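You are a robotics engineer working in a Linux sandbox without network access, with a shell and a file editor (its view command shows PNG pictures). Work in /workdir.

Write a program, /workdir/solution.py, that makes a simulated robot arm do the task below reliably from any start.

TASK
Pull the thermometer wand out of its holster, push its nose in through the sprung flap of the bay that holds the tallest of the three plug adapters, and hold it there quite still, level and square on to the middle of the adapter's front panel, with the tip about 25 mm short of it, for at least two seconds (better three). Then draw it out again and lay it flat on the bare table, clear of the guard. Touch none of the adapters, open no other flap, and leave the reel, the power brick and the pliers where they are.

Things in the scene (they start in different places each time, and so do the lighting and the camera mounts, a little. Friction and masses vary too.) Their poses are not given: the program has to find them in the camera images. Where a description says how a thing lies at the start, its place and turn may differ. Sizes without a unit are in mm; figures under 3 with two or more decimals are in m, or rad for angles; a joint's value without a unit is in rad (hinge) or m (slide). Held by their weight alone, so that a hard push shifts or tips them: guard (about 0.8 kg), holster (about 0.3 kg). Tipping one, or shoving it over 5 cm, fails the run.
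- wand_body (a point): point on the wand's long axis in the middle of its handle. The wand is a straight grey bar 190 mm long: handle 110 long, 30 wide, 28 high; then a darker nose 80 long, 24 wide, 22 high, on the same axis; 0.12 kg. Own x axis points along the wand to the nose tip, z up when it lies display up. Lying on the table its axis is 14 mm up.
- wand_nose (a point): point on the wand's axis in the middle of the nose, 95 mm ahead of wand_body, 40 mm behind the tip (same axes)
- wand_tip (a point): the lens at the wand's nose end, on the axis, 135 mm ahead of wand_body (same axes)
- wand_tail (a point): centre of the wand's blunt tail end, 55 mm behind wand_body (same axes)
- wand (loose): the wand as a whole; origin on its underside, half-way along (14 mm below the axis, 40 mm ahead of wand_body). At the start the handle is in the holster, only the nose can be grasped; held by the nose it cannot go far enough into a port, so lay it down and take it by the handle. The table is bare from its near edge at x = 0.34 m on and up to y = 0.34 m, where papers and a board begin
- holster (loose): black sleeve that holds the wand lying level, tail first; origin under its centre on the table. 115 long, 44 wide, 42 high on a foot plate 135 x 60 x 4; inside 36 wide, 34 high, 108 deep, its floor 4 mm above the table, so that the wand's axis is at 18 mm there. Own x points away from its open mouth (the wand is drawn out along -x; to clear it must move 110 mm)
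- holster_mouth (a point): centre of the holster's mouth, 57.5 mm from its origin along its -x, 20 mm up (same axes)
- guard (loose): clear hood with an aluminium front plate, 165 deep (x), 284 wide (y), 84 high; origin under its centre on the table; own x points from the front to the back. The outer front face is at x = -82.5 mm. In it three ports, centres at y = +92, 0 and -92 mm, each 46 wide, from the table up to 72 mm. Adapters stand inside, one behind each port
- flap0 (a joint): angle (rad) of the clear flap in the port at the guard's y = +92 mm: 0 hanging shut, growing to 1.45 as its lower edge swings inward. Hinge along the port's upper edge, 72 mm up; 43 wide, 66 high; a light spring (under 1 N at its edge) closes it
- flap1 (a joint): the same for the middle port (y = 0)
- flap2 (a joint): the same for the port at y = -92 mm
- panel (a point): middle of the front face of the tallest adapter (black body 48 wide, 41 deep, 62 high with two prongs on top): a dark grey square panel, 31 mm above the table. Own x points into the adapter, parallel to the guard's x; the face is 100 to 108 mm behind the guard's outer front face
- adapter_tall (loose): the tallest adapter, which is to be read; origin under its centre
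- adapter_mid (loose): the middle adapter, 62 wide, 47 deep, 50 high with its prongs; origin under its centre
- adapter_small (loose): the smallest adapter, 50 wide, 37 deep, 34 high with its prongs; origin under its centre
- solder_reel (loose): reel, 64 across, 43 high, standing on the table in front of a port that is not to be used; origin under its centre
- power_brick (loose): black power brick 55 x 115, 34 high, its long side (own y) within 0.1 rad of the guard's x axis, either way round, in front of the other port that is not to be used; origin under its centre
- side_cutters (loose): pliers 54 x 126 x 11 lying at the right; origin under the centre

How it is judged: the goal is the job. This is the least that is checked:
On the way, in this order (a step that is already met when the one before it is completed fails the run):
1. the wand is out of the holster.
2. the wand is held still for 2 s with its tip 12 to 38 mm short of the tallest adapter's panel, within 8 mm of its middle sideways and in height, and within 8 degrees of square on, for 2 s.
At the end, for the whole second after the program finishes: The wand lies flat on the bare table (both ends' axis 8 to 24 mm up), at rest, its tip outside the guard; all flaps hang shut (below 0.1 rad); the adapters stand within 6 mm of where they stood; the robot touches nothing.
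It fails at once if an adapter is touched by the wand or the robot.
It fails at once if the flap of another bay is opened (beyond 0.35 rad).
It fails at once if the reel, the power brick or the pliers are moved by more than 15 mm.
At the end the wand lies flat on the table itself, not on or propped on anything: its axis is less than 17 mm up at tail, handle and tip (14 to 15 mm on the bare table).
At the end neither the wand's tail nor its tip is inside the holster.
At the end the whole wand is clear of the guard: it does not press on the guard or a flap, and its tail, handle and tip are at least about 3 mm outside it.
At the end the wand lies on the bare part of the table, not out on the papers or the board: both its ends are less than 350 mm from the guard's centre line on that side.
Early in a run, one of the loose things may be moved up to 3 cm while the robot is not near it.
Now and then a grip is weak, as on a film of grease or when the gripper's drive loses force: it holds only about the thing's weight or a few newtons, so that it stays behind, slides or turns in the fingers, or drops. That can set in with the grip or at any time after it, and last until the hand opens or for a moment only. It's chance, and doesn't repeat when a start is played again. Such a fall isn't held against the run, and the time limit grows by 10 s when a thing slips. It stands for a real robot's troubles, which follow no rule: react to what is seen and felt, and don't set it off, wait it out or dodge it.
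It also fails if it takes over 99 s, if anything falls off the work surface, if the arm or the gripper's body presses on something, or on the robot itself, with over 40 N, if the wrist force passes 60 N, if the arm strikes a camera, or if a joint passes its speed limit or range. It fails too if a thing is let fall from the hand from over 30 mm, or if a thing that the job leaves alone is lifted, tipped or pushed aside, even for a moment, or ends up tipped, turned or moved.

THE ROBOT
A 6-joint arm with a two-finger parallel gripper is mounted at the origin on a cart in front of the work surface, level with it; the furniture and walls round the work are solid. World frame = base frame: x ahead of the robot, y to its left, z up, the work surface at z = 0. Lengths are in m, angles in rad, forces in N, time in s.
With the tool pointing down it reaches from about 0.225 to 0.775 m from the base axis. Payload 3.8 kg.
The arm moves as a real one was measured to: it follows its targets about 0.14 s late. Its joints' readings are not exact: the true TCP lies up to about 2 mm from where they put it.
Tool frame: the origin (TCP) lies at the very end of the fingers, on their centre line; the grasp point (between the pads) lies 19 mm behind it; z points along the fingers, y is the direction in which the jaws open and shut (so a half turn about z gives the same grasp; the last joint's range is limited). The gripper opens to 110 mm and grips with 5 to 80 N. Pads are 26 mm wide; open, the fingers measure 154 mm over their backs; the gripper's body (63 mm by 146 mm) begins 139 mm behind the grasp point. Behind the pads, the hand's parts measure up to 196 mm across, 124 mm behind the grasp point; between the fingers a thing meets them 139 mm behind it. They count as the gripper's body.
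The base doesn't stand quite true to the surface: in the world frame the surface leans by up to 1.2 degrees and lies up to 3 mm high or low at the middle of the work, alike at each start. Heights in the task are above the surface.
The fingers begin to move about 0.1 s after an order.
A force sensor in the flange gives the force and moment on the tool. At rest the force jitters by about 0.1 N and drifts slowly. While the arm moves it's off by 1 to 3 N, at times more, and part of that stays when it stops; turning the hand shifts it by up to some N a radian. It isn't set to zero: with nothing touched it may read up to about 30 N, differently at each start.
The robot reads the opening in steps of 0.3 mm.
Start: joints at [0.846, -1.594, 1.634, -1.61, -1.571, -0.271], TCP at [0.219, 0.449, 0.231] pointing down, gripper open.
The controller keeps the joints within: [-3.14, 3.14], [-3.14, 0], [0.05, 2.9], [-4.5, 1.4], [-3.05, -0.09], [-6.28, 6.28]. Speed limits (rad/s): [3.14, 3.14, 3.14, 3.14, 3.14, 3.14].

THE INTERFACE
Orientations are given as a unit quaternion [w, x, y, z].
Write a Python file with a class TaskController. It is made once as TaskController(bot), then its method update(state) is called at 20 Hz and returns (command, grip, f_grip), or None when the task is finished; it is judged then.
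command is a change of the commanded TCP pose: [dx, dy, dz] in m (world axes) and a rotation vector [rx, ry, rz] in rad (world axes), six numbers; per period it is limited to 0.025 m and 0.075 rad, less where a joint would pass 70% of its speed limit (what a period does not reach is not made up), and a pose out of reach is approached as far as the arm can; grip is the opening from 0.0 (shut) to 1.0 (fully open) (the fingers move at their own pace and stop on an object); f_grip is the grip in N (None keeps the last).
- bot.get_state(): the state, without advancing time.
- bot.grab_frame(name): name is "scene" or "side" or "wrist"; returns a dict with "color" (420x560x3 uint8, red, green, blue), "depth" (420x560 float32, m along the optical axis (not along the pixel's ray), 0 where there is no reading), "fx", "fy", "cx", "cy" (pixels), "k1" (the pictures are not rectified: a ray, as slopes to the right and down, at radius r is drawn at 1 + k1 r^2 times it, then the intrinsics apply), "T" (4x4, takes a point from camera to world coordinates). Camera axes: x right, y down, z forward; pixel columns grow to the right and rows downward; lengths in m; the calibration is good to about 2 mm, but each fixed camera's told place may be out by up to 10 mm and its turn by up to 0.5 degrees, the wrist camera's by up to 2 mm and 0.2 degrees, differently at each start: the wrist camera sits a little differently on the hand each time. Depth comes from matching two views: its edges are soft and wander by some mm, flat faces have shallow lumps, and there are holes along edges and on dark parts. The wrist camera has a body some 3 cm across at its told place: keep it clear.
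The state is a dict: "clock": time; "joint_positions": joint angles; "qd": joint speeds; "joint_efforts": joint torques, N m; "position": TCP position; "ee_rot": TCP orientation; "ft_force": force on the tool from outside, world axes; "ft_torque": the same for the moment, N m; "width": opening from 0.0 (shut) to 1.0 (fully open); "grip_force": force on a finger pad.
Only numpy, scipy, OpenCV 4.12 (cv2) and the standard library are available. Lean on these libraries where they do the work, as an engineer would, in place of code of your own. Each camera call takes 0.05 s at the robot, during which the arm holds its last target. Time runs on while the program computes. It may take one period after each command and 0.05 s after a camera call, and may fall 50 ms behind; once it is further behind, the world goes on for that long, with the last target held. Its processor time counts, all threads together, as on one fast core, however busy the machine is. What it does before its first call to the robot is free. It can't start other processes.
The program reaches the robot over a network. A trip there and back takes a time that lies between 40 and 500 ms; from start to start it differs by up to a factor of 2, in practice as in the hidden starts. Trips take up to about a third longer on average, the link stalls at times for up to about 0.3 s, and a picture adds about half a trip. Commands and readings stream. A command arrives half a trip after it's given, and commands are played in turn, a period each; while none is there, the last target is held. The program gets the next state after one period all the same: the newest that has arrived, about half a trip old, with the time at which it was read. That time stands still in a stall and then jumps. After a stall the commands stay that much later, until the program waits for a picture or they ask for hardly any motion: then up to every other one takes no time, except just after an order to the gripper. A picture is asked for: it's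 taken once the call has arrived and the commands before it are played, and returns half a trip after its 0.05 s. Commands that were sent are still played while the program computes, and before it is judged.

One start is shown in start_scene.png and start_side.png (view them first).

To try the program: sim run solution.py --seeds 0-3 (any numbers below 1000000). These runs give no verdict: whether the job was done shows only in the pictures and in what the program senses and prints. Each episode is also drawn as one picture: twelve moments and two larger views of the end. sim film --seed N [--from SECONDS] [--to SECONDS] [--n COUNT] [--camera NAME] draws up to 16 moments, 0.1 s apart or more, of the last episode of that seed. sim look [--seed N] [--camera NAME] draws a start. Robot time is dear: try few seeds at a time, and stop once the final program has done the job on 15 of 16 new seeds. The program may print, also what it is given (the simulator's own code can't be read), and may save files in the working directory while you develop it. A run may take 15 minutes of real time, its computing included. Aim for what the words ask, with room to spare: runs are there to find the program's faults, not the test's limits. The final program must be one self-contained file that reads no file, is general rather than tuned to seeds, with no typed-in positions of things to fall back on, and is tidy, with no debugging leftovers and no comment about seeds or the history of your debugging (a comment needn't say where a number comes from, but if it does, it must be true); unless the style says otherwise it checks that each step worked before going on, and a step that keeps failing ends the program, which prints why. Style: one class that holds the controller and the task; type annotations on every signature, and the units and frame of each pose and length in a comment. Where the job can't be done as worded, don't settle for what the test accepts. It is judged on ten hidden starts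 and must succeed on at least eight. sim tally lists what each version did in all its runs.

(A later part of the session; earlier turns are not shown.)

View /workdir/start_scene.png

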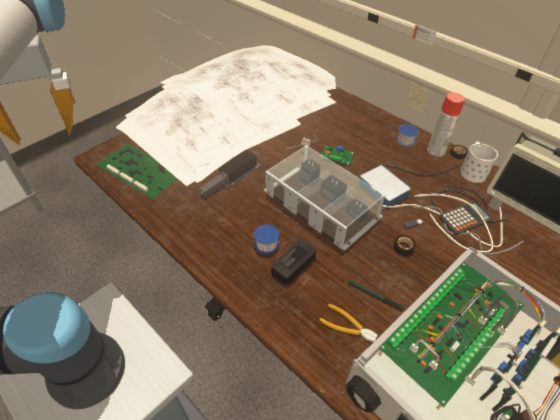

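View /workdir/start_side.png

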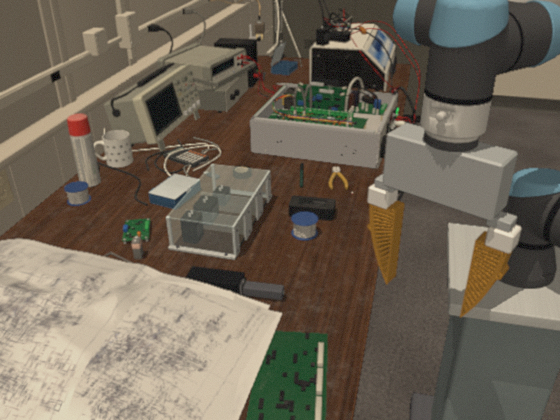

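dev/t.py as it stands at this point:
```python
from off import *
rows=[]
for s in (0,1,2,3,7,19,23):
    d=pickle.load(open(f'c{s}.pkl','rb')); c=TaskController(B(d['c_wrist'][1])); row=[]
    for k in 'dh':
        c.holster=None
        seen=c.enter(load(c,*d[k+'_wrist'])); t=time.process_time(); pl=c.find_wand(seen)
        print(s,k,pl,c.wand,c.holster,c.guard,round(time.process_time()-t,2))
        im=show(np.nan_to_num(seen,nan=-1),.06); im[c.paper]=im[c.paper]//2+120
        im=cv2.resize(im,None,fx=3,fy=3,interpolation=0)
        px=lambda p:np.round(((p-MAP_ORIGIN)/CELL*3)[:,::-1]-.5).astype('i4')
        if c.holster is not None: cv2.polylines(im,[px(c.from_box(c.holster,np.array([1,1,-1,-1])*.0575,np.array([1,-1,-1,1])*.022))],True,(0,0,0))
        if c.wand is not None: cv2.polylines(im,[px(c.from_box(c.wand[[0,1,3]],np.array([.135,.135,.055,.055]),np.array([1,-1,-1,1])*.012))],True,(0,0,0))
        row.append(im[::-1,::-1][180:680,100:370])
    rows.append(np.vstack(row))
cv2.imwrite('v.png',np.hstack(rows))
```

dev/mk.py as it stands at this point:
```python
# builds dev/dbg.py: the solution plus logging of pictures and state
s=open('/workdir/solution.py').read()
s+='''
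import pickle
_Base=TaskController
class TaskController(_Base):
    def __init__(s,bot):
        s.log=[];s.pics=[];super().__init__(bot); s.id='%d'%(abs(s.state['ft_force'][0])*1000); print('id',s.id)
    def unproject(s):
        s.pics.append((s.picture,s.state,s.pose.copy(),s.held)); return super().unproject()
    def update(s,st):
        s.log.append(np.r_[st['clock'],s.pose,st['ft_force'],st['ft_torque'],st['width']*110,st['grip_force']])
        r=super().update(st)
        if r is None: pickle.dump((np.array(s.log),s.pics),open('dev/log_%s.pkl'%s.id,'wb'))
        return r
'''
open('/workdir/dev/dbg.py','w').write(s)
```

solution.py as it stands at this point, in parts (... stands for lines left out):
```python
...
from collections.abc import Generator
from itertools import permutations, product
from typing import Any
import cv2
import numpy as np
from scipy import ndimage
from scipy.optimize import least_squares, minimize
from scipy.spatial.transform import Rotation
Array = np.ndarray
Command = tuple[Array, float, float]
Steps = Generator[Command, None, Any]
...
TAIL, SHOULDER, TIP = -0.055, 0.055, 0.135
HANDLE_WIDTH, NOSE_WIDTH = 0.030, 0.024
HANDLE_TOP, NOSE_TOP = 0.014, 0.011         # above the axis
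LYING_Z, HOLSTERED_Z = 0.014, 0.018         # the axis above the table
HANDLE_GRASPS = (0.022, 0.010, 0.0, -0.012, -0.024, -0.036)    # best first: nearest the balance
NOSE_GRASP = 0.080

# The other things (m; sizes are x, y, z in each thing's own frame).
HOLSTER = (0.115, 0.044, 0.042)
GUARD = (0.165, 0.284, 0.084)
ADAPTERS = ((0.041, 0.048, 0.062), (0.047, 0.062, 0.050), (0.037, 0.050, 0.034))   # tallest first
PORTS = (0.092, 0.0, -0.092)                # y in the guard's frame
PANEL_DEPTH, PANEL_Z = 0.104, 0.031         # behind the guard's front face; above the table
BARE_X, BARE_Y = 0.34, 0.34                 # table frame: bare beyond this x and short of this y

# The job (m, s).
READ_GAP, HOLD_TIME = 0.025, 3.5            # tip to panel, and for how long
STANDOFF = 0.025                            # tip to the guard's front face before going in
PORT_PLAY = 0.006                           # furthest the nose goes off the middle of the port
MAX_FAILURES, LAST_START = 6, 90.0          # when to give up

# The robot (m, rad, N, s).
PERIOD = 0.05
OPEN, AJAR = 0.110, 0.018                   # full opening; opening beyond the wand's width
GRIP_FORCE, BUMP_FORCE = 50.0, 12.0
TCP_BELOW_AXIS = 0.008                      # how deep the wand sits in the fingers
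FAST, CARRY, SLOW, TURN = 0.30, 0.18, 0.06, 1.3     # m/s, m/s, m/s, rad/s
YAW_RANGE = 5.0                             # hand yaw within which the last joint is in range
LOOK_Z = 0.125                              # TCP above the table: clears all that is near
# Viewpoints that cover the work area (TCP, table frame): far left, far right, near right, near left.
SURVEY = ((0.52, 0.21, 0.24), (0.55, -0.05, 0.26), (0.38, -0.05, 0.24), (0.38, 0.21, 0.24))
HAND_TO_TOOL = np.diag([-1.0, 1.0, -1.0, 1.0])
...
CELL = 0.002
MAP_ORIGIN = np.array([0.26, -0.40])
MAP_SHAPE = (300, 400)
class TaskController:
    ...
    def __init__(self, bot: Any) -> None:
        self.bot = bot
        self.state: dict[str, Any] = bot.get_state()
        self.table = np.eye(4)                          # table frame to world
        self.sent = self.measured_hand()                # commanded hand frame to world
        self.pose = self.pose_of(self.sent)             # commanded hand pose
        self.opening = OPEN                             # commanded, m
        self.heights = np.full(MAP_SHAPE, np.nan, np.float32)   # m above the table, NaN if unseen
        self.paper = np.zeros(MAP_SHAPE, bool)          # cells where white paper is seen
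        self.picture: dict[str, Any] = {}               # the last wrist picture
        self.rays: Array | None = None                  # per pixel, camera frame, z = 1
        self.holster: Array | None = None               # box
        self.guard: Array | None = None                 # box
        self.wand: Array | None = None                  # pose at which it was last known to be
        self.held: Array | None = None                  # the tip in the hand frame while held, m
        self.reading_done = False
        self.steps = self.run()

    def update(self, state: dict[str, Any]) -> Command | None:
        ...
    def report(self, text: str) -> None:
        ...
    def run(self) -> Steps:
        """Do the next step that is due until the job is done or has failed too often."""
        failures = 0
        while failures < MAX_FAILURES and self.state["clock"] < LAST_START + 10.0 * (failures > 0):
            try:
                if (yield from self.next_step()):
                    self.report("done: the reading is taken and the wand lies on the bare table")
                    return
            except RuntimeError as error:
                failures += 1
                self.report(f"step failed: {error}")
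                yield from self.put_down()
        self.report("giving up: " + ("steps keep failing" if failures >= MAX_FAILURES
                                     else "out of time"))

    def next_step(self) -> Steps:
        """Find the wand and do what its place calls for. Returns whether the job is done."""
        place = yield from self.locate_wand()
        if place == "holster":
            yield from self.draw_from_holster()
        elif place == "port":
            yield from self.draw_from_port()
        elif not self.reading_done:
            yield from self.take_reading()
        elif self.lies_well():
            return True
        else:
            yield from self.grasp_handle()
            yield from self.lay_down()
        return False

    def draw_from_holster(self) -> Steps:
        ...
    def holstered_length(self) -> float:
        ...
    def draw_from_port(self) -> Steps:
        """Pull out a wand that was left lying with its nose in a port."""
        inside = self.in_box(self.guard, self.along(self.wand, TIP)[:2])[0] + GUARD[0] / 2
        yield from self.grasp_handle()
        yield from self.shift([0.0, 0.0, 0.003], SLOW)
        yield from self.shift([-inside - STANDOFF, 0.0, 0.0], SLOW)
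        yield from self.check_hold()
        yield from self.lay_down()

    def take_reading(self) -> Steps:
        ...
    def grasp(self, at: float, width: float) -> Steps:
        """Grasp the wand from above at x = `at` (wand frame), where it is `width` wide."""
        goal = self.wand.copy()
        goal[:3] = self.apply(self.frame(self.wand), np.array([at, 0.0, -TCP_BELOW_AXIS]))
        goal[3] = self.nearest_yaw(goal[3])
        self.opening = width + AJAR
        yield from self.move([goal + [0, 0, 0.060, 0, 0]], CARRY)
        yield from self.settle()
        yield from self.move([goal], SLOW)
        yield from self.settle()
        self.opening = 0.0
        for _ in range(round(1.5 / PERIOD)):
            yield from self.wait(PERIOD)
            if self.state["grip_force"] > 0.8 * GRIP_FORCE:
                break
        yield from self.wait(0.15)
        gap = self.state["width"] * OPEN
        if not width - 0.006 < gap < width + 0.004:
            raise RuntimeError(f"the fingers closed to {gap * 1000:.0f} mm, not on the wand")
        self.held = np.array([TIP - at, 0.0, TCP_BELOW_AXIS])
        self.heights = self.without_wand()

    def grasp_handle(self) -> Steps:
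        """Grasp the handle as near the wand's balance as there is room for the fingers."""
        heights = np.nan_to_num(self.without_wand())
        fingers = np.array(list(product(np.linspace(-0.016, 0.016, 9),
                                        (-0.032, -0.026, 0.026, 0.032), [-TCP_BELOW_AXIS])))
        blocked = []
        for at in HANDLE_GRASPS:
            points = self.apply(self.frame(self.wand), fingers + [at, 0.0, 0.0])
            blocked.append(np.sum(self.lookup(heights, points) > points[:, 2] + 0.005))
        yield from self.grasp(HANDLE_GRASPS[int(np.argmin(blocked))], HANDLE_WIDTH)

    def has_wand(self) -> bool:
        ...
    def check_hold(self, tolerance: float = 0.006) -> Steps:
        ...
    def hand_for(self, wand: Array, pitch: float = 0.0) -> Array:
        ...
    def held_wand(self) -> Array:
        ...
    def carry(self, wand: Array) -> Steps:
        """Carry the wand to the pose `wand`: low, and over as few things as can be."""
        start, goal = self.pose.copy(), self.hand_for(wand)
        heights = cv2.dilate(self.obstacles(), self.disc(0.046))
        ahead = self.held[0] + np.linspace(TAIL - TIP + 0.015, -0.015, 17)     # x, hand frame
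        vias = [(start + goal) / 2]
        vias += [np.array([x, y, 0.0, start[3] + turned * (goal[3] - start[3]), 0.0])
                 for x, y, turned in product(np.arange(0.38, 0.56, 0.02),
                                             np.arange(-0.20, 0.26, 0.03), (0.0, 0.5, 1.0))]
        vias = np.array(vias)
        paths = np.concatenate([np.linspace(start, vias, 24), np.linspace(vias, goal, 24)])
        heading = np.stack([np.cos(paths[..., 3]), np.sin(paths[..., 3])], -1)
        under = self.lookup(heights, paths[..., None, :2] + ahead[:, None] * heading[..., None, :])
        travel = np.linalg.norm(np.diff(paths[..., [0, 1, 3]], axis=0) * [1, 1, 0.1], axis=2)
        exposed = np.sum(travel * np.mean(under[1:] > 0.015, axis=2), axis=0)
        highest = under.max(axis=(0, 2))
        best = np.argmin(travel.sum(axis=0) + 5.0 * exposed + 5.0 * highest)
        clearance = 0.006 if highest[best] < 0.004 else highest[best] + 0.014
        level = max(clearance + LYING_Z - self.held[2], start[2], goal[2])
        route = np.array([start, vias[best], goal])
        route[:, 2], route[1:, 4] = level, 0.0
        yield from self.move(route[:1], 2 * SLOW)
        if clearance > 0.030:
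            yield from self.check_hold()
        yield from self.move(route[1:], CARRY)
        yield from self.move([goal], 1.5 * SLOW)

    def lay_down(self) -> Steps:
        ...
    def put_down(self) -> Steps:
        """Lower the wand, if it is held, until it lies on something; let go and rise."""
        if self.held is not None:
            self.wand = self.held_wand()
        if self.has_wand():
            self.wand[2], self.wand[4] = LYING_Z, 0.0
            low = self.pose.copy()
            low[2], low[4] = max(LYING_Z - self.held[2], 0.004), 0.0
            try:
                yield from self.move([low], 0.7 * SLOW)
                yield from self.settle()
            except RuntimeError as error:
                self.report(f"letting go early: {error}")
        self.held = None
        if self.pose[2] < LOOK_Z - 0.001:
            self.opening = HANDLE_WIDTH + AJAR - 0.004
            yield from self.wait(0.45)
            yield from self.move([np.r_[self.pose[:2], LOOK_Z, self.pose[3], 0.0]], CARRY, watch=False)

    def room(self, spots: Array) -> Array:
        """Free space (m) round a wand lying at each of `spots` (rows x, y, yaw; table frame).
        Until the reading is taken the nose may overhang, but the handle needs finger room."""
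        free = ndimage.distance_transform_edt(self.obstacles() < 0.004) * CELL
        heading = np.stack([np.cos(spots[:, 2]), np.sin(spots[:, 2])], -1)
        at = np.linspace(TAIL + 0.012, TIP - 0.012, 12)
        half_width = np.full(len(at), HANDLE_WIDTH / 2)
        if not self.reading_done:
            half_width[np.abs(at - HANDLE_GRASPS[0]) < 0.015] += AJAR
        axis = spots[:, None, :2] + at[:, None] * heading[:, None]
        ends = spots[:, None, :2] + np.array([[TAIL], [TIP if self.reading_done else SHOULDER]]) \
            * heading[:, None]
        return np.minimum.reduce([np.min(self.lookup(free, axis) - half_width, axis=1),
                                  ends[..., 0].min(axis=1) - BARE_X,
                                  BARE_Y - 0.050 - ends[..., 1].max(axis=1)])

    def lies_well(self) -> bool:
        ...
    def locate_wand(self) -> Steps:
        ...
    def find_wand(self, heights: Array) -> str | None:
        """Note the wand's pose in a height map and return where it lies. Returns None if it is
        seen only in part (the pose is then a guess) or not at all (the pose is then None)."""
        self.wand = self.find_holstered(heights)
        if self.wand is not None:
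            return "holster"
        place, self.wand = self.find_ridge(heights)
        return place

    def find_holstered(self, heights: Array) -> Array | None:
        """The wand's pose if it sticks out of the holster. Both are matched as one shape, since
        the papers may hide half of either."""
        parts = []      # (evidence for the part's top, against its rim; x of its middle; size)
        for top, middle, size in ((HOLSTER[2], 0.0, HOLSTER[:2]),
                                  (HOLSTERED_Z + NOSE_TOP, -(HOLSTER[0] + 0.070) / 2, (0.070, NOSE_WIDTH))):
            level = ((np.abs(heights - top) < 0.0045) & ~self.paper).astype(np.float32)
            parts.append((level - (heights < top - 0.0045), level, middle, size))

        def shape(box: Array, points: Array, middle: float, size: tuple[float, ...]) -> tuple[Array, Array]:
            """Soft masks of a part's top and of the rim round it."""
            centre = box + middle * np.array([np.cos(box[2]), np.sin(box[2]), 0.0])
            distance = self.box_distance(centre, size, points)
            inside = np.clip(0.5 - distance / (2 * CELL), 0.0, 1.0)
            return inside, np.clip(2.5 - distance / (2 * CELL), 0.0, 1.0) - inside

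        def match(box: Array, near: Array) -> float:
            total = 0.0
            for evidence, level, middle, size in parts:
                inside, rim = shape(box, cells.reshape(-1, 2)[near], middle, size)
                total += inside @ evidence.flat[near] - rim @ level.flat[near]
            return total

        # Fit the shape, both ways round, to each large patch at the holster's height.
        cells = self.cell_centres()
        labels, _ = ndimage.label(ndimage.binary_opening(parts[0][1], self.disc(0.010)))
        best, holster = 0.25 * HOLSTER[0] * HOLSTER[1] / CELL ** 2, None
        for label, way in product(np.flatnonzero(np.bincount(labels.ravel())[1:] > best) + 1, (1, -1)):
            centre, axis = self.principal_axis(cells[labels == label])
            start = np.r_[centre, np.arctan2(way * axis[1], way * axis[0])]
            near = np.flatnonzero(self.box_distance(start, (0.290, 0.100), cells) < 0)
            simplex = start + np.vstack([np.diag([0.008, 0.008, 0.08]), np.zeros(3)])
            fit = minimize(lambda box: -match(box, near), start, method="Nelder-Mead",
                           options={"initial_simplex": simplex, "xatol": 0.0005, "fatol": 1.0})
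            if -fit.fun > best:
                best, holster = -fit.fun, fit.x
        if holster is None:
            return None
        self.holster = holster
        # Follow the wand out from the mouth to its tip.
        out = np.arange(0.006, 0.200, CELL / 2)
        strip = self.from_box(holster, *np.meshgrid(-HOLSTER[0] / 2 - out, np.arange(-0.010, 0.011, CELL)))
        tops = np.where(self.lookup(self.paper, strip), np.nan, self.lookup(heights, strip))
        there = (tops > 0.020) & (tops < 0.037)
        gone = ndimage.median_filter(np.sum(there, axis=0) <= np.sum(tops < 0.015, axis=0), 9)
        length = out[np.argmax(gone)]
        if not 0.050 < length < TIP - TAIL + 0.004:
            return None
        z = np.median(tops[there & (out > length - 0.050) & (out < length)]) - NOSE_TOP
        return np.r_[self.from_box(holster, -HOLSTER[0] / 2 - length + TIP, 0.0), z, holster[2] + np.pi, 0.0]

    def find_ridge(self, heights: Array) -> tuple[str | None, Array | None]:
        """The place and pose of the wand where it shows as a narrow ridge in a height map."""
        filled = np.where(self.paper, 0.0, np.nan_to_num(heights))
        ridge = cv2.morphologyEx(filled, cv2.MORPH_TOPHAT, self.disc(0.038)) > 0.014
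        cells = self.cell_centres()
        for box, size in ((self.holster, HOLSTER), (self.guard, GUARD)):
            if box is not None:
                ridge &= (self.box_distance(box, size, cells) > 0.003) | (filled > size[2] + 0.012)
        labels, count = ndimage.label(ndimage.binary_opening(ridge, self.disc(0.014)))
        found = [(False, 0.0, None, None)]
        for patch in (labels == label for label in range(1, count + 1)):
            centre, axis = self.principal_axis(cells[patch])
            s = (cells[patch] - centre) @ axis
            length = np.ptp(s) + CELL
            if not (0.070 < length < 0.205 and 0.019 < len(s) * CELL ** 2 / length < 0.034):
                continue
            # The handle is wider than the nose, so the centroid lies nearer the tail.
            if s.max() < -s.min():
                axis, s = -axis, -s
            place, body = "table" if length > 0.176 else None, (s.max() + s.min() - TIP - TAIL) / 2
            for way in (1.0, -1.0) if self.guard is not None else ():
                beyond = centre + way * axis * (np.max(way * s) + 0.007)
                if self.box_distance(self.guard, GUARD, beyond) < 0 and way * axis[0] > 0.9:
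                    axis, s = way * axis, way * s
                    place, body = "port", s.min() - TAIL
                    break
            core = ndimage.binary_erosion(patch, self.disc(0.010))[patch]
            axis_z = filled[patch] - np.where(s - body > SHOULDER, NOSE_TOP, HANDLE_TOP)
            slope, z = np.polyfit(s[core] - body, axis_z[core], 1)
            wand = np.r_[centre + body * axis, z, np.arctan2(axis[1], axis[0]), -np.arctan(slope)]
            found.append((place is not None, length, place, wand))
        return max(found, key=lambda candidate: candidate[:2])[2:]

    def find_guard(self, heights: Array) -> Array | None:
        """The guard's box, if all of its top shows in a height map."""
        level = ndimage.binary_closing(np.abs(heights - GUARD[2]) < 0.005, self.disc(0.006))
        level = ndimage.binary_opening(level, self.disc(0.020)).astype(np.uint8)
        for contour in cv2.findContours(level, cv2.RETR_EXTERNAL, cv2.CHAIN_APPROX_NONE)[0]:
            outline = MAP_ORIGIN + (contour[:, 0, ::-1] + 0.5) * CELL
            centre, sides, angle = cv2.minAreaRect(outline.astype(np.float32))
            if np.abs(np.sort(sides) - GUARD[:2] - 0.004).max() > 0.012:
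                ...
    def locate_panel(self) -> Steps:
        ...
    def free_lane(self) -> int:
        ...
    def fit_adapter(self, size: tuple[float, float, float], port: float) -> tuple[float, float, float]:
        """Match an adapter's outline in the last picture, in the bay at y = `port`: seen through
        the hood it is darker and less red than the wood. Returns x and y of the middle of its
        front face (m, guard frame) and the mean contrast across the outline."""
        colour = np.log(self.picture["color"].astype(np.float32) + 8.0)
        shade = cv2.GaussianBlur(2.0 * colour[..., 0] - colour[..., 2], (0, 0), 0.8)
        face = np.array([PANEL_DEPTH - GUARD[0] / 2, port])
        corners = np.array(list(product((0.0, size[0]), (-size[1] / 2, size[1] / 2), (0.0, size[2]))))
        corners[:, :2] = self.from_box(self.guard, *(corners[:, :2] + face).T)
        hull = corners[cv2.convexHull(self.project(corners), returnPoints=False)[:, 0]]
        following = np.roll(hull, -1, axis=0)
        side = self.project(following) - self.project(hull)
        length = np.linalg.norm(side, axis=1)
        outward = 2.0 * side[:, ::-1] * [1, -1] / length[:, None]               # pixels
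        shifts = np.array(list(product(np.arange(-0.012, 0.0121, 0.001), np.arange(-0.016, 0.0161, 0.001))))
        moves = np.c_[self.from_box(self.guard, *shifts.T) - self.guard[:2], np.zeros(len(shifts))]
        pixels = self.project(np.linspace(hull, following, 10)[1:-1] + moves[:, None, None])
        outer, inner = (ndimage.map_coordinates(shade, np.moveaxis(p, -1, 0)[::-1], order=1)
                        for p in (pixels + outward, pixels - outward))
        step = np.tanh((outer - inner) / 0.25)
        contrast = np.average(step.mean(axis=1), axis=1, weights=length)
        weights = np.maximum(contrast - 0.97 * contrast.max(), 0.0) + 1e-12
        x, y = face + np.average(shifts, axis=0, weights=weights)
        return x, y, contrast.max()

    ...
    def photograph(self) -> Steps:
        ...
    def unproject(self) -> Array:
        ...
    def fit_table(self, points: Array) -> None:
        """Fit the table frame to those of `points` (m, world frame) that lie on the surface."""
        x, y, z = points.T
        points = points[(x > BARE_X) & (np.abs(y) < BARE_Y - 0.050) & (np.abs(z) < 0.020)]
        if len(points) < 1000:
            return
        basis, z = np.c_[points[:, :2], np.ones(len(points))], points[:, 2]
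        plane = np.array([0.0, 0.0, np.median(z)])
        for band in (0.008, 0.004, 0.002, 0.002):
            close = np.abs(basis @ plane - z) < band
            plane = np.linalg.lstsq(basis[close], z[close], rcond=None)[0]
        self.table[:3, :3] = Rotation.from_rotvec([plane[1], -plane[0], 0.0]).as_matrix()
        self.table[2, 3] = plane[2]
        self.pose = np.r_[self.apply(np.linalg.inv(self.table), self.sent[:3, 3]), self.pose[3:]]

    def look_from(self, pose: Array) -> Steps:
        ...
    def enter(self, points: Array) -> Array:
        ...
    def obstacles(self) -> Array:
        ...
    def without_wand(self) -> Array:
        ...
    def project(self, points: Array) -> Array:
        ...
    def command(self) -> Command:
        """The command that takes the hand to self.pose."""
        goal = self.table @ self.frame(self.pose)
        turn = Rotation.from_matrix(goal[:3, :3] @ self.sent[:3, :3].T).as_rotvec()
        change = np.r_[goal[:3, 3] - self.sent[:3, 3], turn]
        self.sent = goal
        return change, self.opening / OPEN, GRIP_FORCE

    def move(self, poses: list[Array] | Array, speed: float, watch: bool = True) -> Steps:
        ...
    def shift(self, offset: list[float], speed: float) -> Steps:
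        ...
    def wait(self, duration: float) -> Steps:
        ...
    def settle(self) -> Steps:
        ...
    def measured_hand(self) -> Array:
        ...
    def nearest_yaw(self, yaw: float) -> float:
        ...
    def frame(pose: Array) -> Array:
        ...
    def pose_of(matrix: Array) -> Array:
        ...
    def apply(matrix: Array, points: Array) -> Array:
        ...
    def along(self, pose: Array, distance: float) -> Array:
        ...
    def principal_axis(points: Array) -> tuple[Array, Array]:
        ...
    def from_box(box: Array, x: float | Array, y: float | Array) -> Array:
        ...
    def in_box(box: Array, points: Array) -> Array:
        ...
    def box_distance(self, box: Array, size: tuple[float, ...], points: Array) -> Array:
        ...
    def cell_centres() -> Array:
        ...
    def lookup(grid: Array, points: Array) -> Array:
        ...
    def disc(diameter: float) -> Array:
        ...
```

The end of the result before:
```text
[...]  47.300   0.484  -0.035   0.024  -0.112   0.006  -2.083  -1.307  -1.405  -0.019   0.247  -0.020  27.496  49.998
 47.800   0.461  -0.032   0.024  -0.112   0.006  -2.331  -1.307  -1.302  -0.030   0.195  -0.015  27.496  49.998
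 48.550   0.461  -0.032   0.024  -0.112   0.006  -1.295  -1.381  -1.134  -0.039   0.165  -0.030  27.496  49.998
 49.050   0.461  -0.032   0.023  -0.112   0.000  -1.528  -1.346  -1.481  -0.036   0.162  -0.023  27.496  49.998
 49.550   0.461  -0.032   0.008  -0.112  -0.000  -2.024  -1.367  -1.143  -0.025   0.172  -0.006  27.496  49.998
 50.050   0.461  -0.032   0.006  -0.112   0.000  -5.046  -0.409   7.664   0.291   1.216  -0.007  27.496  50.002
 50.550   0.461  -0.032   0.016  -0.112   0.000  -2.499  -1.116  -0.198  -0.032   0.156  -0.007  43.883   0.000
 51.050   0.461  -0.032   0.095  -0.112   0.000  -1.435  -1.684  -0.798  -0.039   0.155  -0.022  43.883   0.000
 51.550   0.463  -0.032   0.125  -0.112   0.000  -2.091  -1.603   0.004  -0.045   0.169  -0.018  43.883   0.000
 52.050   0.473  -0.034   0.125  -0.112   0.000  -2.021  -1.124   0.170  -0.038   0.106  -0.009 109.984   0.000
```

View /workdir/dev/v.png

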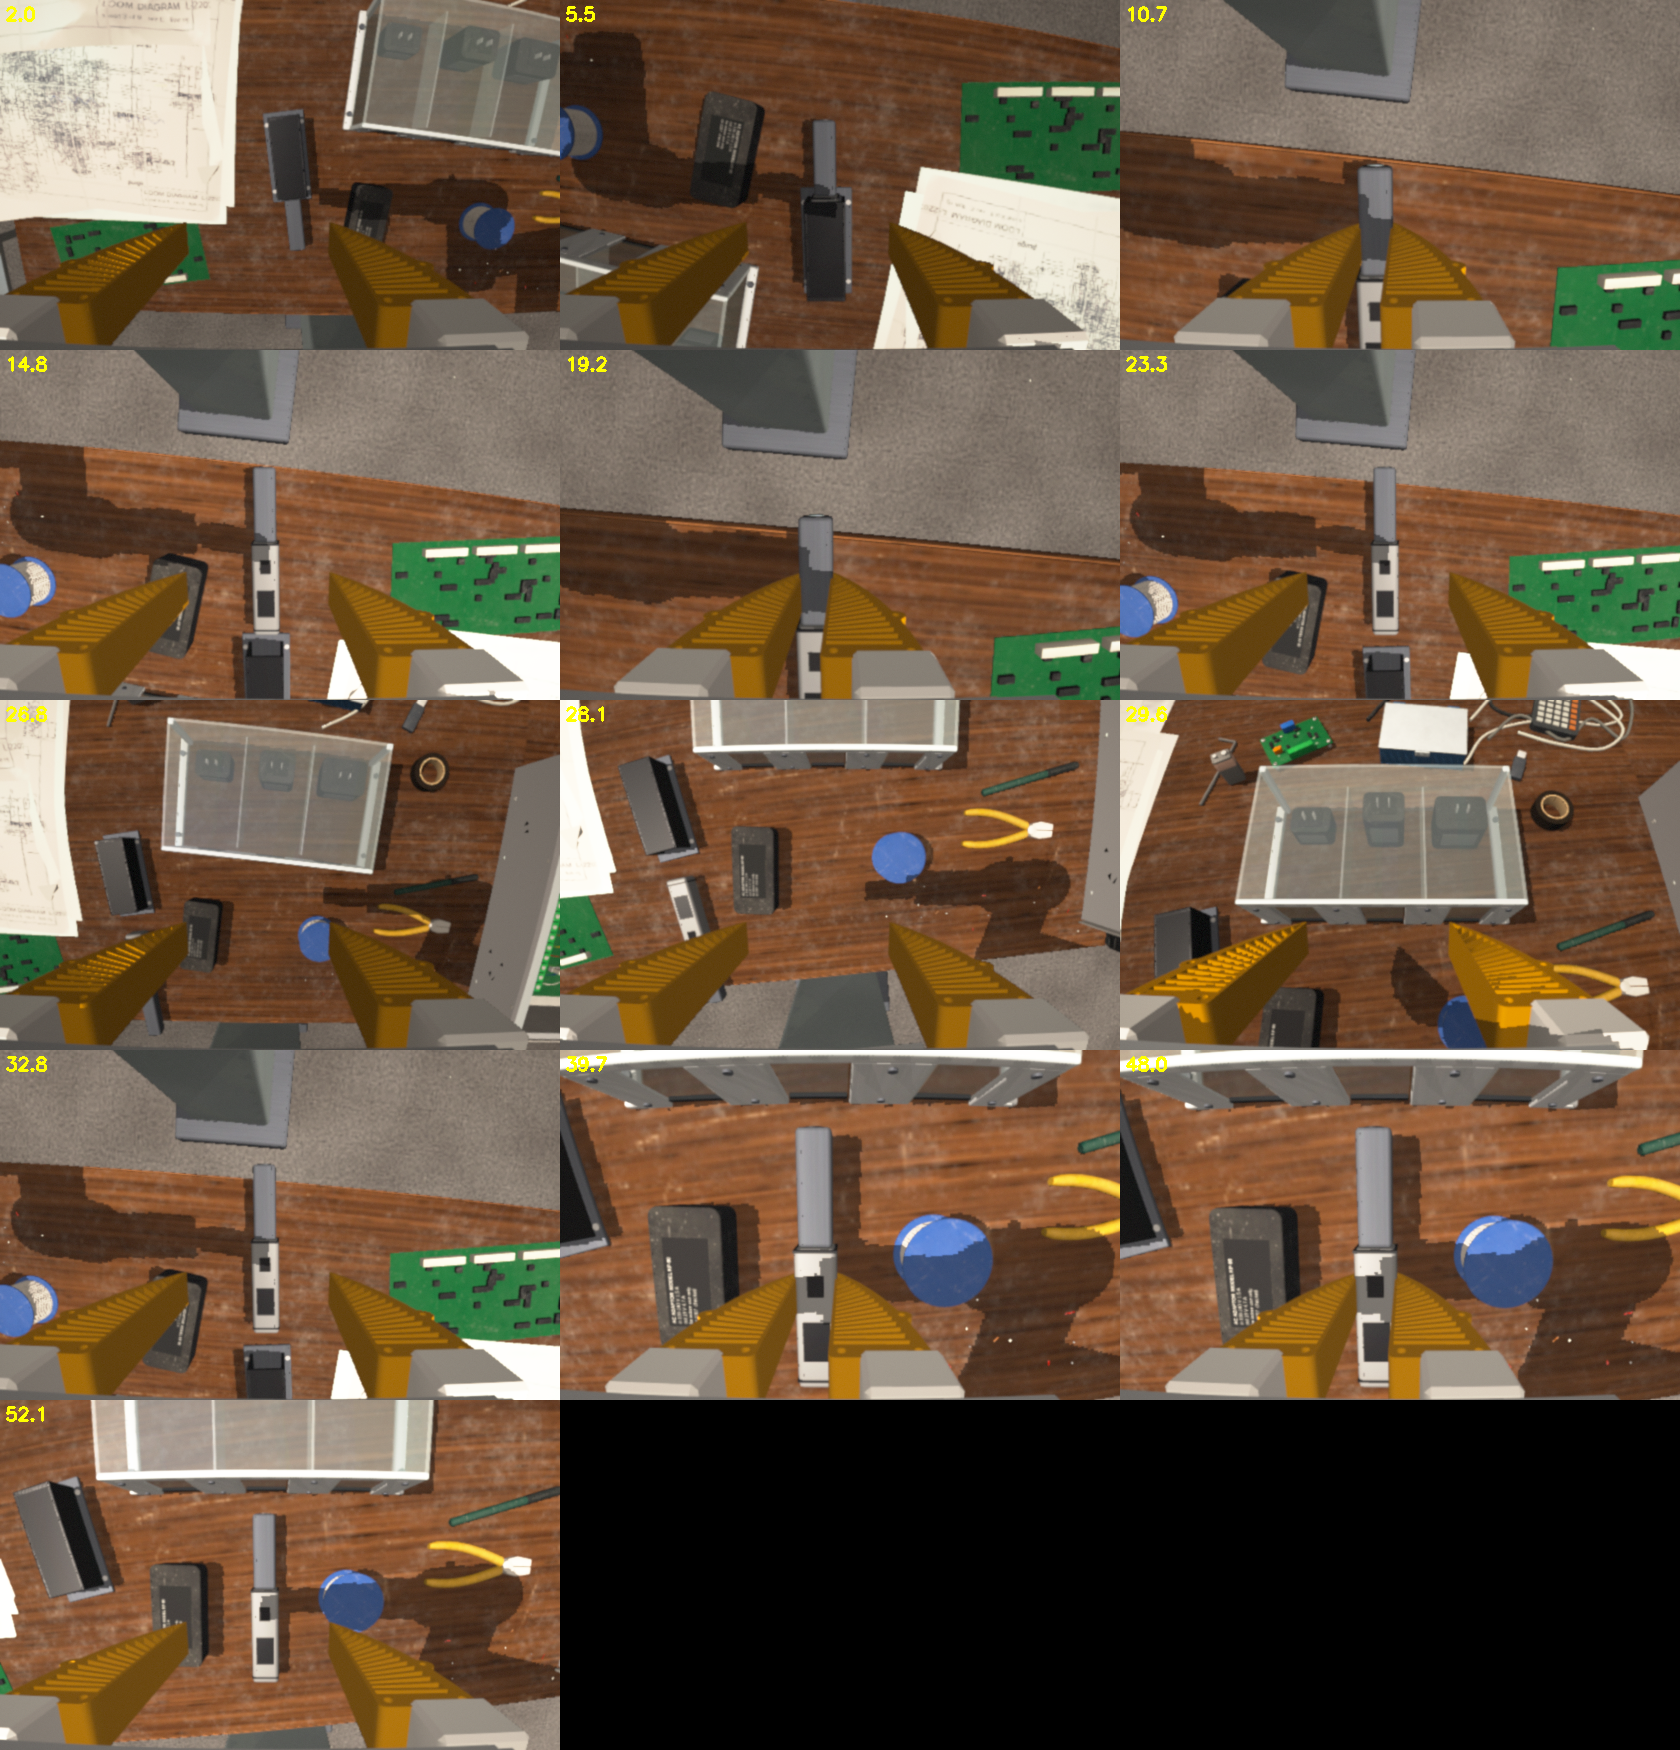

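```bash
cd /workdir; python3 - <<'E'
s=open('solution.py').read()
def rep(a,b):
    global s
    assert s.count(a)==1,(s.count(a),a)
    s=s.replace(a,b)
rep('''        self.wand = self.find_holstered(heights)
        if self.wand is not None:
            return "holster"
        place, self.wand = self.find_ridge(heights)
        return place
''','''        place, self.wand = (None, None) if self.holster is None else self.find_ridge(heights)
        if place is not None and \\
                self.box_distance(self.holster, HOLSTER, self.along(self.wand, TAIL)[:2]) > 0.005:
            return place
        holstered = self.find_holstered(heights)
        if holstered is None:
            return place
        self.holster, self.wand = holstered
        return "holster"
''')
rep('''-> Array | None:
        """The wand's pose if it sticks out of the holster. Both are matched as one shape, since
        the papers may hide half of either."""''','''-> tuple[Array, Array] | None:
        """The holster's box and the wand's pose, if the wand sticks out of the holster. The two
        are matched as one shape, since the papers may hide half of either."""''')
rep("        self.holster = holster\n","")
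rep('''        gone = ndimage.median_filter(np.sum(there, axis=0) <= np.sum(tops < 0.015, axis=0), 9)
        length = out[np.argmax(gone)]
''','''        past = np.cumsum(np.mean(tops < 0.015, axis=0) > 0.7) > 2
        length = np.max(out, where=(np.mean(there, axis=0) > 0.4) & ~past, initial=0.0)
''')
rep('''        return np.r_[self.from_box(holster, -HOLSTER[0] / 2 - length + TIP, 0.0), z, holster[2] + np.pi, 0.0]''',
'''        body = self.from_box(holster, -HOLSTER[0] / 2 - length + TIP, 0.0)
        return holster, np.r_[body, z, holster[2] + np.pi, 0.0]''')
rep("(np.max(way * s) + 0.007)","(np.max(way * s) + (0.007 if place else 0.030))")
rep('''        failures = 0
        while failures < MAX_FAILURES and self.state["clock"] < LAST_START + 10.0 * (failures > 0):
            try:''','''        for _ in range(MAX_STEPS):
            try:''')
rep('''                failures += 1
''','')
rep('''        self.report("giving up: " + ("steps keep failing" if failures >= MAX_FAILURES
                                     else "out of time"))''','''        self.report(f"giving up: the job is not done after {MAX_STEPS} steps")''')
rep("MAX_FAILURES, LAST_START = 6, 90.0          # when to give up","MAX_STEPS = 9                               # three do the job if nothing goes wrong")
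rep("GRIP_FORCE, BUMP_FORCE = 50.0, 12.0","GRIP_FORCE, LIGHT_GRIP = 50.0, 12.0         # for carrying; for setting down, so that it can yield\nBUMP_FORCE = 12.0")
rep("        self.heights = np.full","        self.grip = GRIP_FORCE                          # commanded, N\n        self.heights = np.full")
rep("self.opening / OPEN, GRIP_FORCE","self.opening / OPEN, self.grip")
rep("        self.opening = 0.0\n","        self.opening, self.grip = 0.0, GRIP_FORCE\n")
rep("max(LYING_Z - self.held[2], 0.004), 0.0\n","max(LYING_Z - self.held[2] + 0.0007, 0.004), 0.0\n            self.grip = LIGHT_GRIP\n")
rep("        heights = cv2.dilate(self.obstacles(), self.disc(0.046))\n","        obstacles = self.obstacles()\n")
rep('''        under = self.lookup(heights, paths[..., None, :2] + ahead[:, None] * heading[..., None, :])
''','''        swept = paths[..., None, :2] + ahead[:, None] * heading[..., None, :]
        under, beside = (self.lookup(cv2.dilate(obstacles, self.disc(HANDLE_WIDTH + 2 * margin)), swept)
                         for margin in (0.010, 0.022))
''')
rep("np.mean(under[1:] > 0.015, axis=2)","np.mean(beside[1:] > 0.015, axis=2)")
rep("self.obstacles() < 0.004","self.obstacles() < 0.003")
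rep('''        return np.minimum.reduce([np.min(self.lookup(free, axis) - half_width, axis=1),
                                  ends[..., 0].min(axis=1) - BARE_X,
                                  BARE_Y - 0.050 - ends[..., 1].max(axis=1)])''','''        limits = [np.min(self.lookup(free, axis) - half_width, axis=1),
                  ends[..., 0].min(axis=1) - BARE_X, BARE_Y - ends[..., 1].max(axis=1)]
        if self.reading_done:
            limits.append(BARE_Y - np.abs(self.in_box(self.guard, ends)[..., 1]).max(axis=1))
        return np.min(limits, axis=0)''')
rep("# table frame: bare beyond this x and short of this y","# table frame: bare beyond this x, within this of y = 0")
rep("BARE_X, BARE_Y = 0.34, 0.34","BARE_X, BARE_Y = 0.34, 0.29")
rep("np.abs(y) < BARE_Y - 0.050","np.abs(y) < BARE_Y")
rep("np.arange(-0.012, 0.0121, 0.001), np.arange(-0.016, 0.0161, 0.001)","np.linspace(-0.030, 0.030, 41), np.linspace(-0.018, 0.018, 25)")
rep("contrast - 0.97 * contrast.max()","contrast - 0.95 * contrast.max()")
rep('''    def grasp_handle(self) -> Steps:
        """Grasp the handle as near the wand's balance as there is room for the fingers."""''','''    def grasp_handle(self, reach: float = 0.0) -> Steps:
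        """Grasp the handle at least `reach` (m) behind the tip, as near the wand's balance as
        there is room for the fingers."""''')
rep('''        blocked = []
        for at in HANDLE_GRASPS:
            points = self.apply(self.frame(self.wand), fingers + [at, 0.0, 0.0])
            blocked.append(np.sum(self.lookup(heights, points) > points[:, 2] + 0.005))
        yield from self.grasp(HANDLE_GRASPS[int(np.argmin(blocked))], HANDLE_WIDTH)
''','''
        def blocked(at: float) -> tuple[bool, int]:
            points = self.apply(self.frame(self.wand), fingers + [at, 0.0, 0.0])
            return TIP - at < reach, np.sum(self.lookup(heights, points) > points[:, 2] + 0.005)

        yield from self.grasp(min(HANDLE_GRASPS, key=blocked), HANDLE_WIDTH)
''')
rep('''        yield from self.grasp_handle()
        outside''','''        yield from self.grasp_handle(reach=stroke)
        outside''')
open('solution.py','w').write(s)
E
cd dev; python3 t.py | cut -c1-90; python3 mk.py; cd ..; sim run dev/dbg.py --seeds 19;  sim run dev/dbg.py --seeds 0,3,10
```

```text
0 d holster [0.6109 0.235  0.0179 3.0411 0.    ] [ 0.6163  0.2344 -0.1005] [ 0.6349 -0.028
0 h holster [0.6096 0.236  0.018  3.0445 0.    ] [ 0.616   0.2353 -0.0971] [ 0.6349 -0.028
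1 d holster [0.647  0.1614 0.0177 3.2879 0.    ] [0.6524 0.1622 0.1463] [ 0.6767 -0.07    
1 h holster [0.6443 0.1618 0.0179 3.2834 0.    ] [0.6497 0.1626 0.1418] [ 0.6767 -0.07    
2 d None None None [ 0.6779 -0.0594 -0.1181] 0.07
2 h holster [0.5637 0.1813 0.018  3.2487 0.    ] [0.5702 0.182  0.1072] [ 0.6779 -0.0594 -
3 d holster [0.5888 0.2549 0.0179 3.2355 0.    ] [0.5794 0.254  0.0939] [ 0.6336 -0.047   
3 h holster [0.5709 0.2544 0.018  3.2439 0.    ] [0.5774 0.255  0.1023] [ 0.6336 -0.047   
7 d holster [0.5946 0.2555 0.0179 3.0606 0.    ] [ 0.6    0.255 -0.081] [ 0.6721 -0.0253 -
7 h holster [0.5948 0.2549 0.018  3.0583 0.    ] [ 0.6013  0.2544 -0.0833] [ 0.6721 -0.025
19 d holster [0.6084 0.2715 0.0179 3.0372 0.    ] [ 0.6148  0.2708 -0.1044] None 0.28
19 h holster [0.6075 0.2705 0.018  3.0524 0.    ] [ 0.613   0.27   -0.0892] None 0.08
23 d holster [0.5905 0.2445 0.0179 3.2287 0.    ] [0.595  0.2449 0.0871] [ 0.6208  0.0078 
23 h holster [0.5898 0.2448 0.018  3.2263 0.    ] [0.5973 0.2454 0.0847] [ 0.6208  0.0078 
seed 19: ran (47.44 s, 0.42 s of it while the program computed)
  peaks (forces smoothed over 0.04 s; joint_speed as a share of its limit): {'wrist_N': 2.69, 'joint_speed': 0.55}
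  printed:
    id 3196
      5.4 s  DBG wand holster [0.60678578 0.26794683 0.01795883 3.01826748 0.        ] holster [ 0.612244    0.26727026 -0.12332517]
     10.8 s  DBG hold [56.   1.7  8. ] was [55.  0.  8.] slope 0.005 F 49.7 w 21.7
     10.8 s  the wand is out of the holster
     11.9 s  DBG hold [56.   1.5  7.9] was [56.   1.7  8. ] slope 0.003 F 49.7 w 21.7
     16.2 s  DBG wand table [4.74921499e-01 2.64125109e-01 1.44059444e-02 3.03444146e+00
     2.98139797e-03] holster [ 0.612244    0.26727026 -0.12332517]
     22.2 s  DBG guard [ 0.69815638 -0.07506321 -0.12041774] bay 0 order (0, 2, 1) fit [0.02227308 0.09307178 0.82846451] scores [[0.83, 0.44, 0.6], [0.61, 0.42, 0.83], [0.67, 0.81, 0.54]]
     22.2 s  the tallest adapter is in bay 0, 1 mm off its middle and 105 mm behind the front
     25.7 s  DBG wand table [4.75039304e-01 2.64183661e-01 1.43547618e-02 3.03287771e+00
     2.97924485e-03] holster [ 0.612244    0.26727026 -0.12332517]
     29.6 s  DBG hold [112.    0.7   7.7] was [113.   0.   8.] slope 0.005 F 50.0 w 27.5
     33.5 s  DBG hold [110.    0.8   7.3] was [112.    0.7   7.7] slope -0.003 F 50.0 w 27.5
     36.2 s  holding the wand at the panel
     41.9 s  DBG hold [110.    0.8   7.7] was [110.    0.8   7.3] slope 0.002 F 50.0 w 27.5
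     41.9 s  the reading is taken
     46.0 s  DBG wand table [ 0.4725825   0.04629174  0.01429119 -0.11730281  0.00191389] holster [ 0.612244    0.26727026 -0.12332517]
     46.0 s  done: the reading is taken and the wand lies on the bare table
seed 19 drawn, picture: /workdir/pics/film_11_19.png
1 run
seed 0: ran (84.66 s, 0.65 s of it while the program computed)
  peaks (forces smoothed over 0.04 s; joint_speed as a share of its limit): {'wrist_N': 26.54, 'joint_speed': 0.57}
  printed:
    id 3890
      5.4 s  DBG wand holster [0.61275092 0.23558444 0.01809092 3.04023044 0.        ] holster [ 0.61822269  0.2350279  -0.10136221]
     11.1 s  DBG hold [58.  -0.4  7.8] was [55.  0.  8.] slope 0.027 F 11.0 w 22.8
     11.1 s  the wand is out of the holster
     12.2 s  DBG hold [58.  -0.6  9.8] was [58.  -0.4  7.8] slope 0.078 F 50.0 w 20.0
     15.9 s  letting go early: the arm did not get where it was sent
     20.0 s  step failed: the arm did not get where it was sent
     21.4 s  DBG wand table [4.87937683e-01 2.28332573e-01 1.44344637e-02 3.03840036e+00
     2.11969735e-03] holster [ 0.61822269  0.2350279  -0.10136221]
     26.3 s  DBG guard [ 0.63392659 -0.02772445 -0.13353345] bay 1 order (1, 0, 2) fit [0.02359947 0.0022192  0.81038105] scores [[0.57, 0.81, 0.44], [0.83, 0.57, 0.48], [0.57, 0.68, 0.77]]
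     26.3 s  the tallest adapter is in bay 1, 2 mm off its middle and 106 mm behind the front
     30.0 s  DBG wand table [4.87258985e-01 2.28585268e-01 1.44094917e-02 3.04209792e+00
     2.39809224e-03] holster [ 0.61822269  0.2350279  -0.10136221]
     35.1 s  step failed: the hand met 13 N
     38.3 s  DBG wand table [ 0.38883857  0.12211858  0.01442982 -1.68786818  0.00225067] holster [ 0.61822269  0.2350279  -0.10136221]
     42.0 s  DBG guard [ 0.63385399 -0.02744775 -0.13239918] bay 1 order (1, 0, 2) fit [0.0237132  0.00192651 0.81694317] scores [[0.57, 0.82, 0.43], [0.83, 0.57, 0.47], [0.57, 0.68, 0.77]]
     42.0 s  the tallest adapter is in bay 1, 2 mm off its middle and 106 mm behind the front
     44.4 s  DBG wand table [ 0.38842611  0.12230677  0.01443705 -1.68223337  0.00283475] holster [ 0.61822269  0.2350279  -0.10136221]
     49.0 s  step failed: the arm did not get where it was sent
     53.0 s  step failed: the arm did not get where it was sent
     53.5 s  DBG wand table [ 0.38825436  0.12199305  0.01443302 -1.68024165  0.00380852] holster [ 0.61822269  0.2350279  -0.10136221]
     57.3 s  DBG guard [ 0.63400731 -0.02772881 -0.1320708 ] bay 1 order (1, 0, 2) fit [0.0234873  0.00217447 0.81265831] scores [[0.57, 0.81, 0.44], [0.84, 0.57, 0.48], [0.57, 0.67, 0.76]]
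     57.3 s  the tallest adapter is in bay 1, 2 mm off its middle and 106 mm behind the front
     59.6 s  DBG wand table [ 0.38819915  0.12346925  0.01440708 -1.67370731  0.00292523] holster [ 0.61822269  0.2350279  -0.10136221]
     64.2 s  step failed: the arm did not get where it was sent
     68.2 s  step failed: the arm did not get where it was sent
     68.7 s  DBG wand table [ 0.38870005  0.12304069  0.01445193 -1.68408013  0.00222145] holster [ 0.61822269  0.2350279  -0.10136221]
     72.3 s  DBG guard [ 0.63429317 -0.02783291 -0.12994296] bay 1 order (1, 0, 2) fit [0.023      0.00215898 0.81798494] scores [[0.58, 0.82, 0.44], [0.84, 0.57, 0.49], [0.57, 0.67, 0.76]]
     72.3 s  the tallest adapter is in bay 1, 2 mm off its middle and 105 mm behind the front
     74.7 s  DBG wand table [ 0.38856961  0.12205171  0.0143894  -1.68470553  0.00276317] holster [ 0.61822269  0.2350279  -0.10136221]
     79.2 s  step failed: the arm did not get where it was sent
     83.2 s  step failed: the arm did not get where it was sent
     83.2 s  giving up: the job is not done after 9 steps
seed 3: ran (85.78 s, 0.79 s of it while the program computed)
  peaks (forces smoothed over 0.04 s; joint_speed as a share of its limit): {'wrist_N': 10.56, 'joint_speed': 0.61}
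  printed:
    id 3436
      5.4 s  DBG wand holster [0.57143192 0.25389635 0.01801553 3.23992974 0.        ] holster [0.57790052 0.25453451 0.09833709]
     11.1 s  DBG hold [56.   0.3  8. ] was [55.  0.  8.] slope 0.005 F 50.0 w 21.4
     11.1 s  the wand is out of the holster
     15.3 s  DBG wand table [ 0.44765097  0.2415295   0.01443682 -3.04465082  0.00309156] holster [0.57790052 0.25453451 0.09833709]
     21.8 s  DBG guard [ 0.63285558 -0.04681864  0.01865033] bay 2 order (2, 1, 0) fit [ 0.02206672 -0.0911687   0.78667235] scores [[0.37, 0.48, 0.79], [0.37, 0.77, 0.63], [0.73, 0.5, 0.67]]
     21.8 s  the tallest adapter is in bay 2, 1 mm off its middle and 105 mm behind the front
     25.2 s  DBG wand table [ 4.46134931e-01  2.41514152e-01  1.43955132e-02 -3.04576859e+00
      2.83763467e-03] holster [0.57790052 0.25453451 0.09833709]
     29.5 s  DBG hold [112.   -0.2   7.4] was [113.   0.   8.] slope 0.002 F 50.0 w 26.7
     34.2 s  DBG hold [44.   0.4  5.6] was [112.   -0.2   7.4] slope -0.263 F 50.0 w 26.7
     34.2 s  step failed: the wand's tip has slipped 68 mm in the hand
     37.5 s  DBG wand table [ 0.3919669  -0.14230063  0.01435294  0.02678808  0.00298334] holster [0.57790052 0.25453451 0.09833709]
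     40.5 s  DBG guard [ 0.63236529 -0.04670335  0.01818817] bay 2 order (2, 1, 0) fit [ 0.02240177 -0.0912244   0.78637344] scores [[0.37, 0.48, 0.79], [0.36, 0.77, 0.61], [0.73, 0.49, 0.66]]
     40.5 s  the tallest adapter is in bay 2, 1 mm off its middle and 105 mm behind the front
     42.0 s  DBG wand table [ 0.39197361 -0.14231378  0.01434537  0.02301561  0.00337012] holster [0.57790052 0.25453451 0.09833709]
     46.4 s  DBG hold [110.   -0.5   7.4] was [113.   0.   8.] slope -0.001 F 50.0 w 26.7
     49.2 s  holding the wand at the panel
     54.9 s  DBG hold [36.   0.   2.8] was [110.   -0.5   7.4] slope -0.148 F 20.4 w 27.8
     54.9 s  step failed: the wand's tip has slipped 74 mm in the hand
     57.7 s  letting go early: the arm did not get where it was sent
     61.7 s  step failed: the arm did not get where it was sent
     62.2 s  DBG wand table [ 0.39396393 -0.14194258  0.01426942  0.02358238  0.00271158] holster [0.57790052 0.25453451 0.09833709]
     65.2 s  DBG guard [ 0.63239793 -0.04632211  0.02043887] bay 2 order (2, 1, 0) fit [ 0.02227262 -0.092       0.78981364] scores [[0.37, 0.48, 0.79], [0.36, 0.76, 0.61], [0.73, 0.49, 0.66]]
     65.2 s  the tallest adapter is in bay 2, 0 mm off its middle and 105 mm behind the front
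     66.6 s  DBG wand table [ 0.39405457 -0.14178223  0.01425832  0.01573715  0.00261764] holster [0.57790052 0.25453451 0.09833709]
     70.9 s  DBG hold [ 1.1e+02 -1.0e-01  7.4e+00] was [113.   0.   8.] slope -0.002 F 50.0 w 26.7
     73.7 s  holding the wand at the panel
     79.5 s  DBG hold [110.   -0.    7.5] was [ 1.1e+02 -1.0e-01  7.4e+00] slope 0.000 F 50.0 w 26.7
     79.5 s  the reading is taken
     83.9 s  DBG wand table [ 0.40892165 -0.14325006  0.01442816 -0.17235915  0.00362365] holster [0.57790052 0.25453451 0.09833709]
     83.9 s  done: the reading is taken and the wand lies on the bare table
seed 10: stopped at 99.01 s: out of time (99.01 s, 0.92 s of it while the program computed)
  peaks (forces smoothed over 0.04 s; joint_speed as a share of its limit): {'wrist_N': 2.4, 'joint_speed': 0.55}
  printed:
    id 2567
      5.5 s  DBG wand holster [0.62934369 0.21247901 0.01787374 3.22895104 0.        ] holster [0.63781127 0.21322062 0.08735839]
     10.8 s  DBG hold [56.   1.4  8. ] was [55.  0.  8.] slope 0.001 F 50.0 w 21.7
     10.8 s  the wand is out of the holster
     15.0 s  DBG wand table [ 5.06914248e-01  2.00800444e-01  1.43784174e-02 -3.04667988e+00
      2.98530172e-03] holster [0.63781127 0.21322062 0.08735839]
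     20.9 s  DBG guard [ 0.69775431 -0.07831521 -0.09535314] bay 1 order (1, 2, 0) fit [0.02242788 0.00221714 0.85740447] scores [[0.4, 0.86, 0.52], [0.34, 0.62, 0.84], [0.8, 0.69, 0.56]]
     20.9 s  the tallest adapter is in bay 1, 2 mm off its middle and 105 mm behind the front
     24.2 s  DBG wand table [ 5.07889317e-01  2.01069595e-01  1.43814902e-02 -3.04575411e+00
      2.70050643e-03] holster [0.63781127 0.21322062 0.08735839]
     28.2 s  DBG hold [114.    0.6   7.5] was [113.   0.   8.] slope 0.005 F 50.0 w 27.5
     31.9 s  DBG hold [36.   0.8 10.5] was [114.    0.6   7.5] slope -0.004 F 50.0 w 27.5
     31.9 s  step failed: the wand's tip has slipped 78 mm in the hand
     35.2 s  DBG wand table [ 0.45764901 -0.05138605  0.01441784 -0.09694804  0.00352034] holster [0.63781127 0.21322062 0.08735839]
     37.8 s  DBG guard [ 0.69776908 -0.07821142 -0.09780917] bay 1 order (1, 2, 0) fit [0.02244881 0.00218327 0.85646099] scores [[0.4, 0.86, 0.51], [0.34, 0.61, 0.85], [0.8, 0.7, 0.57]]
     37.8 s  the tallest adapter is in bay 1, 2 mm off its middle and 105 mm behind the front
     39.2 s  DBG wand table [ 0.45739243 -0.0511486   0.01438012 -0.10341083  0.00326428] holster [0.63781127 0.21322062 0.08735839]
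     43.4 s  DBG hold [36.   1.1 10.6] was [113.   0.   8.] slope 0.021 F 50.0 w 27.5
     43.4 s  step failed: the wand's tip has slipped 77 mm in the hand
     46.7 s  DBG wand table [ 0.45753319 -0.05063688  0.01437251 -0.09861534  0.00339025] holster [0.63781127 0.21322062 0.08735839]
     49.3 s  DBG guard [ 0.69781784 -0.07813911 -0.09913269] bay 1 order (1, 2, 0) fit [0.02242265 0.002183   0.85497123] scores [[0.4, 0.85, 0.52], [0.34, 0.61, 0.86], [0.8, 0.69, 0.56]]
     49.3 s  the tallest adapter is in bay 1, 2 mm off its middle and 105 mm behind the front
     50.7 s  DBG wand table [ 0.45782412 -0.05052908  0.01431826 -0.10605357  0.00257368] holster [0.63781127 0.21322062 0.08735839]
     54.9 s  DBG hold [36.   1.3  9.8] was [113.   0.   8.] slope -0.063 F 50.0 w 27.5
     54.9 s  step failed: the wand's tip has slipped 77 mm in the hand
     58.1 s  DBG wand table [ 0.45621501 -0.04984878  0.01441078 -0.09698221  0.00334383] holster [0.63781127 0.21322062 0.08735839]
     60.8 s  DBG guard [ 0.69770992 -0.07809042 -0.09378138] bay 1 order (1, 2, 0) fit [0.02256697 0.00193629 0.86404008] scores [[0.4, 0.86, 0.54], [0.35, 0.61, 0.85], [0.8, 0.7, 0.56]]
     60.8 s  the tallest adapter is in bay 1, 2 mm off its middle and 105 mm behind the front
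     62.1 s  DBG wand table [ 0.45607808 -0.05025032  0.01435684 -0.097487    0.00307648] holster [0.63781127 0.21322062 0.08735839]
     66.4 s  DBG hold [42.   1.3  5.4] was [113.   0.   8.] slope -0.304 F 50.0 w 27.5
     66.4 s  step failed: the wand's tip has slipped 71 mm in the hand
     69.6 s  DBG wand table [ 0.45674893 -0.05140977  0.01433321 -0.09781185  0.00316007] holster [0.63781127 0.21322062 0.08735839]
     72.2 s  DBG guard [ 0.69789131 -0.07798259 -0.0989691 ] bay 1 order (1, 2, 0) fit [0.02241238 0.00196006 0.85728365] scores [[0.4, 0.86, 0.53], [0.34, 0.61, 0.86], [0.8, 0.7, 0.56]]
     72.2 s  the tallest adapter is in bay 1, 2 mm off its middle and 105 mm behind the front
     73.6 s  DBG wand table [ 0.45632457 -0.05171893  0.01440639 -0.09672924  0.00340991] holster [0.63781127 0.21322062 0.08735839]
     77.8 s  DBG hold [42.   1.   5.4] was [113.   0.   8.] slope -0.302 F 50.0 w 27.5
     77.8 s  step failed: the wand's tip has slipped 71 mm in the hand
     81.1 s  DBG wand table [ 0.45798604 -0.0500954   0.01437336 -0.10196377  0.00266947] holster [0.63781127 0.21322062 0.08735839]
     83.6 s  DBG guard [ 0.69770898 -0.07814742 -0.09647327] bay 1 order (1, 2, 0) fit [0.02246528 0.00213799 0.85973221] scores [[0.4, 0.86, 0.53], [0.35, 0.61, 0.86], [0.8, 0.7, 0.56]]
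     83.6 s  the tallest adapter is in bay 1, 2 mm off its middle and 105 mm behind the front
     85.0 s  DBG wand table [ 0.45664101 -0.05046925  0.01429597 -0.09696729  0.00236859] holster [0.63781127 0.21322062 0.08735839]
     89.2 s  DBG hold [36.   1.1 10.5] was [113.   0.   8.] slope 0.025 F 26.7 w 27.8
     89.2 s  step failed: the wand's tip has slipped 77 mm in the hand
     92.5 s  DBG wand table [ 0.45658764 -0.05090313  0.01437403 -0.09437782  0.00274101] holster [0.63781127 0.21322062 0.08735839]
     95.2 s  DBG guard [ 0.69794186 -0.07799314 -0.09493631] bay 1 order (1, 2, 0) fit [0.0223469  0.00187667 0.85830462] scores [[0.39, 0.86, 0.52], [0.34, 0.61, 0.85], [0.8, 0.7, 0.55]]
     95.2 s  the tallest adapter is in bay 1, 2 mm off its middle and 105 mm behind the front
     96.6 s  DBG wand table [ 0.45661756 -0.05074159  0.01441633 -0.09765462  0.00332724] holster [0.63781127 0.21322062 0.08735839]
seed 0 drawn, picture: /workdir/pics/film_14_0.png
seed 3 drawn, picture: /workdir/pics/film_14_3.png
seed 10 drawn, picture: /workdir/pics/film_14_10.png
3 run
```

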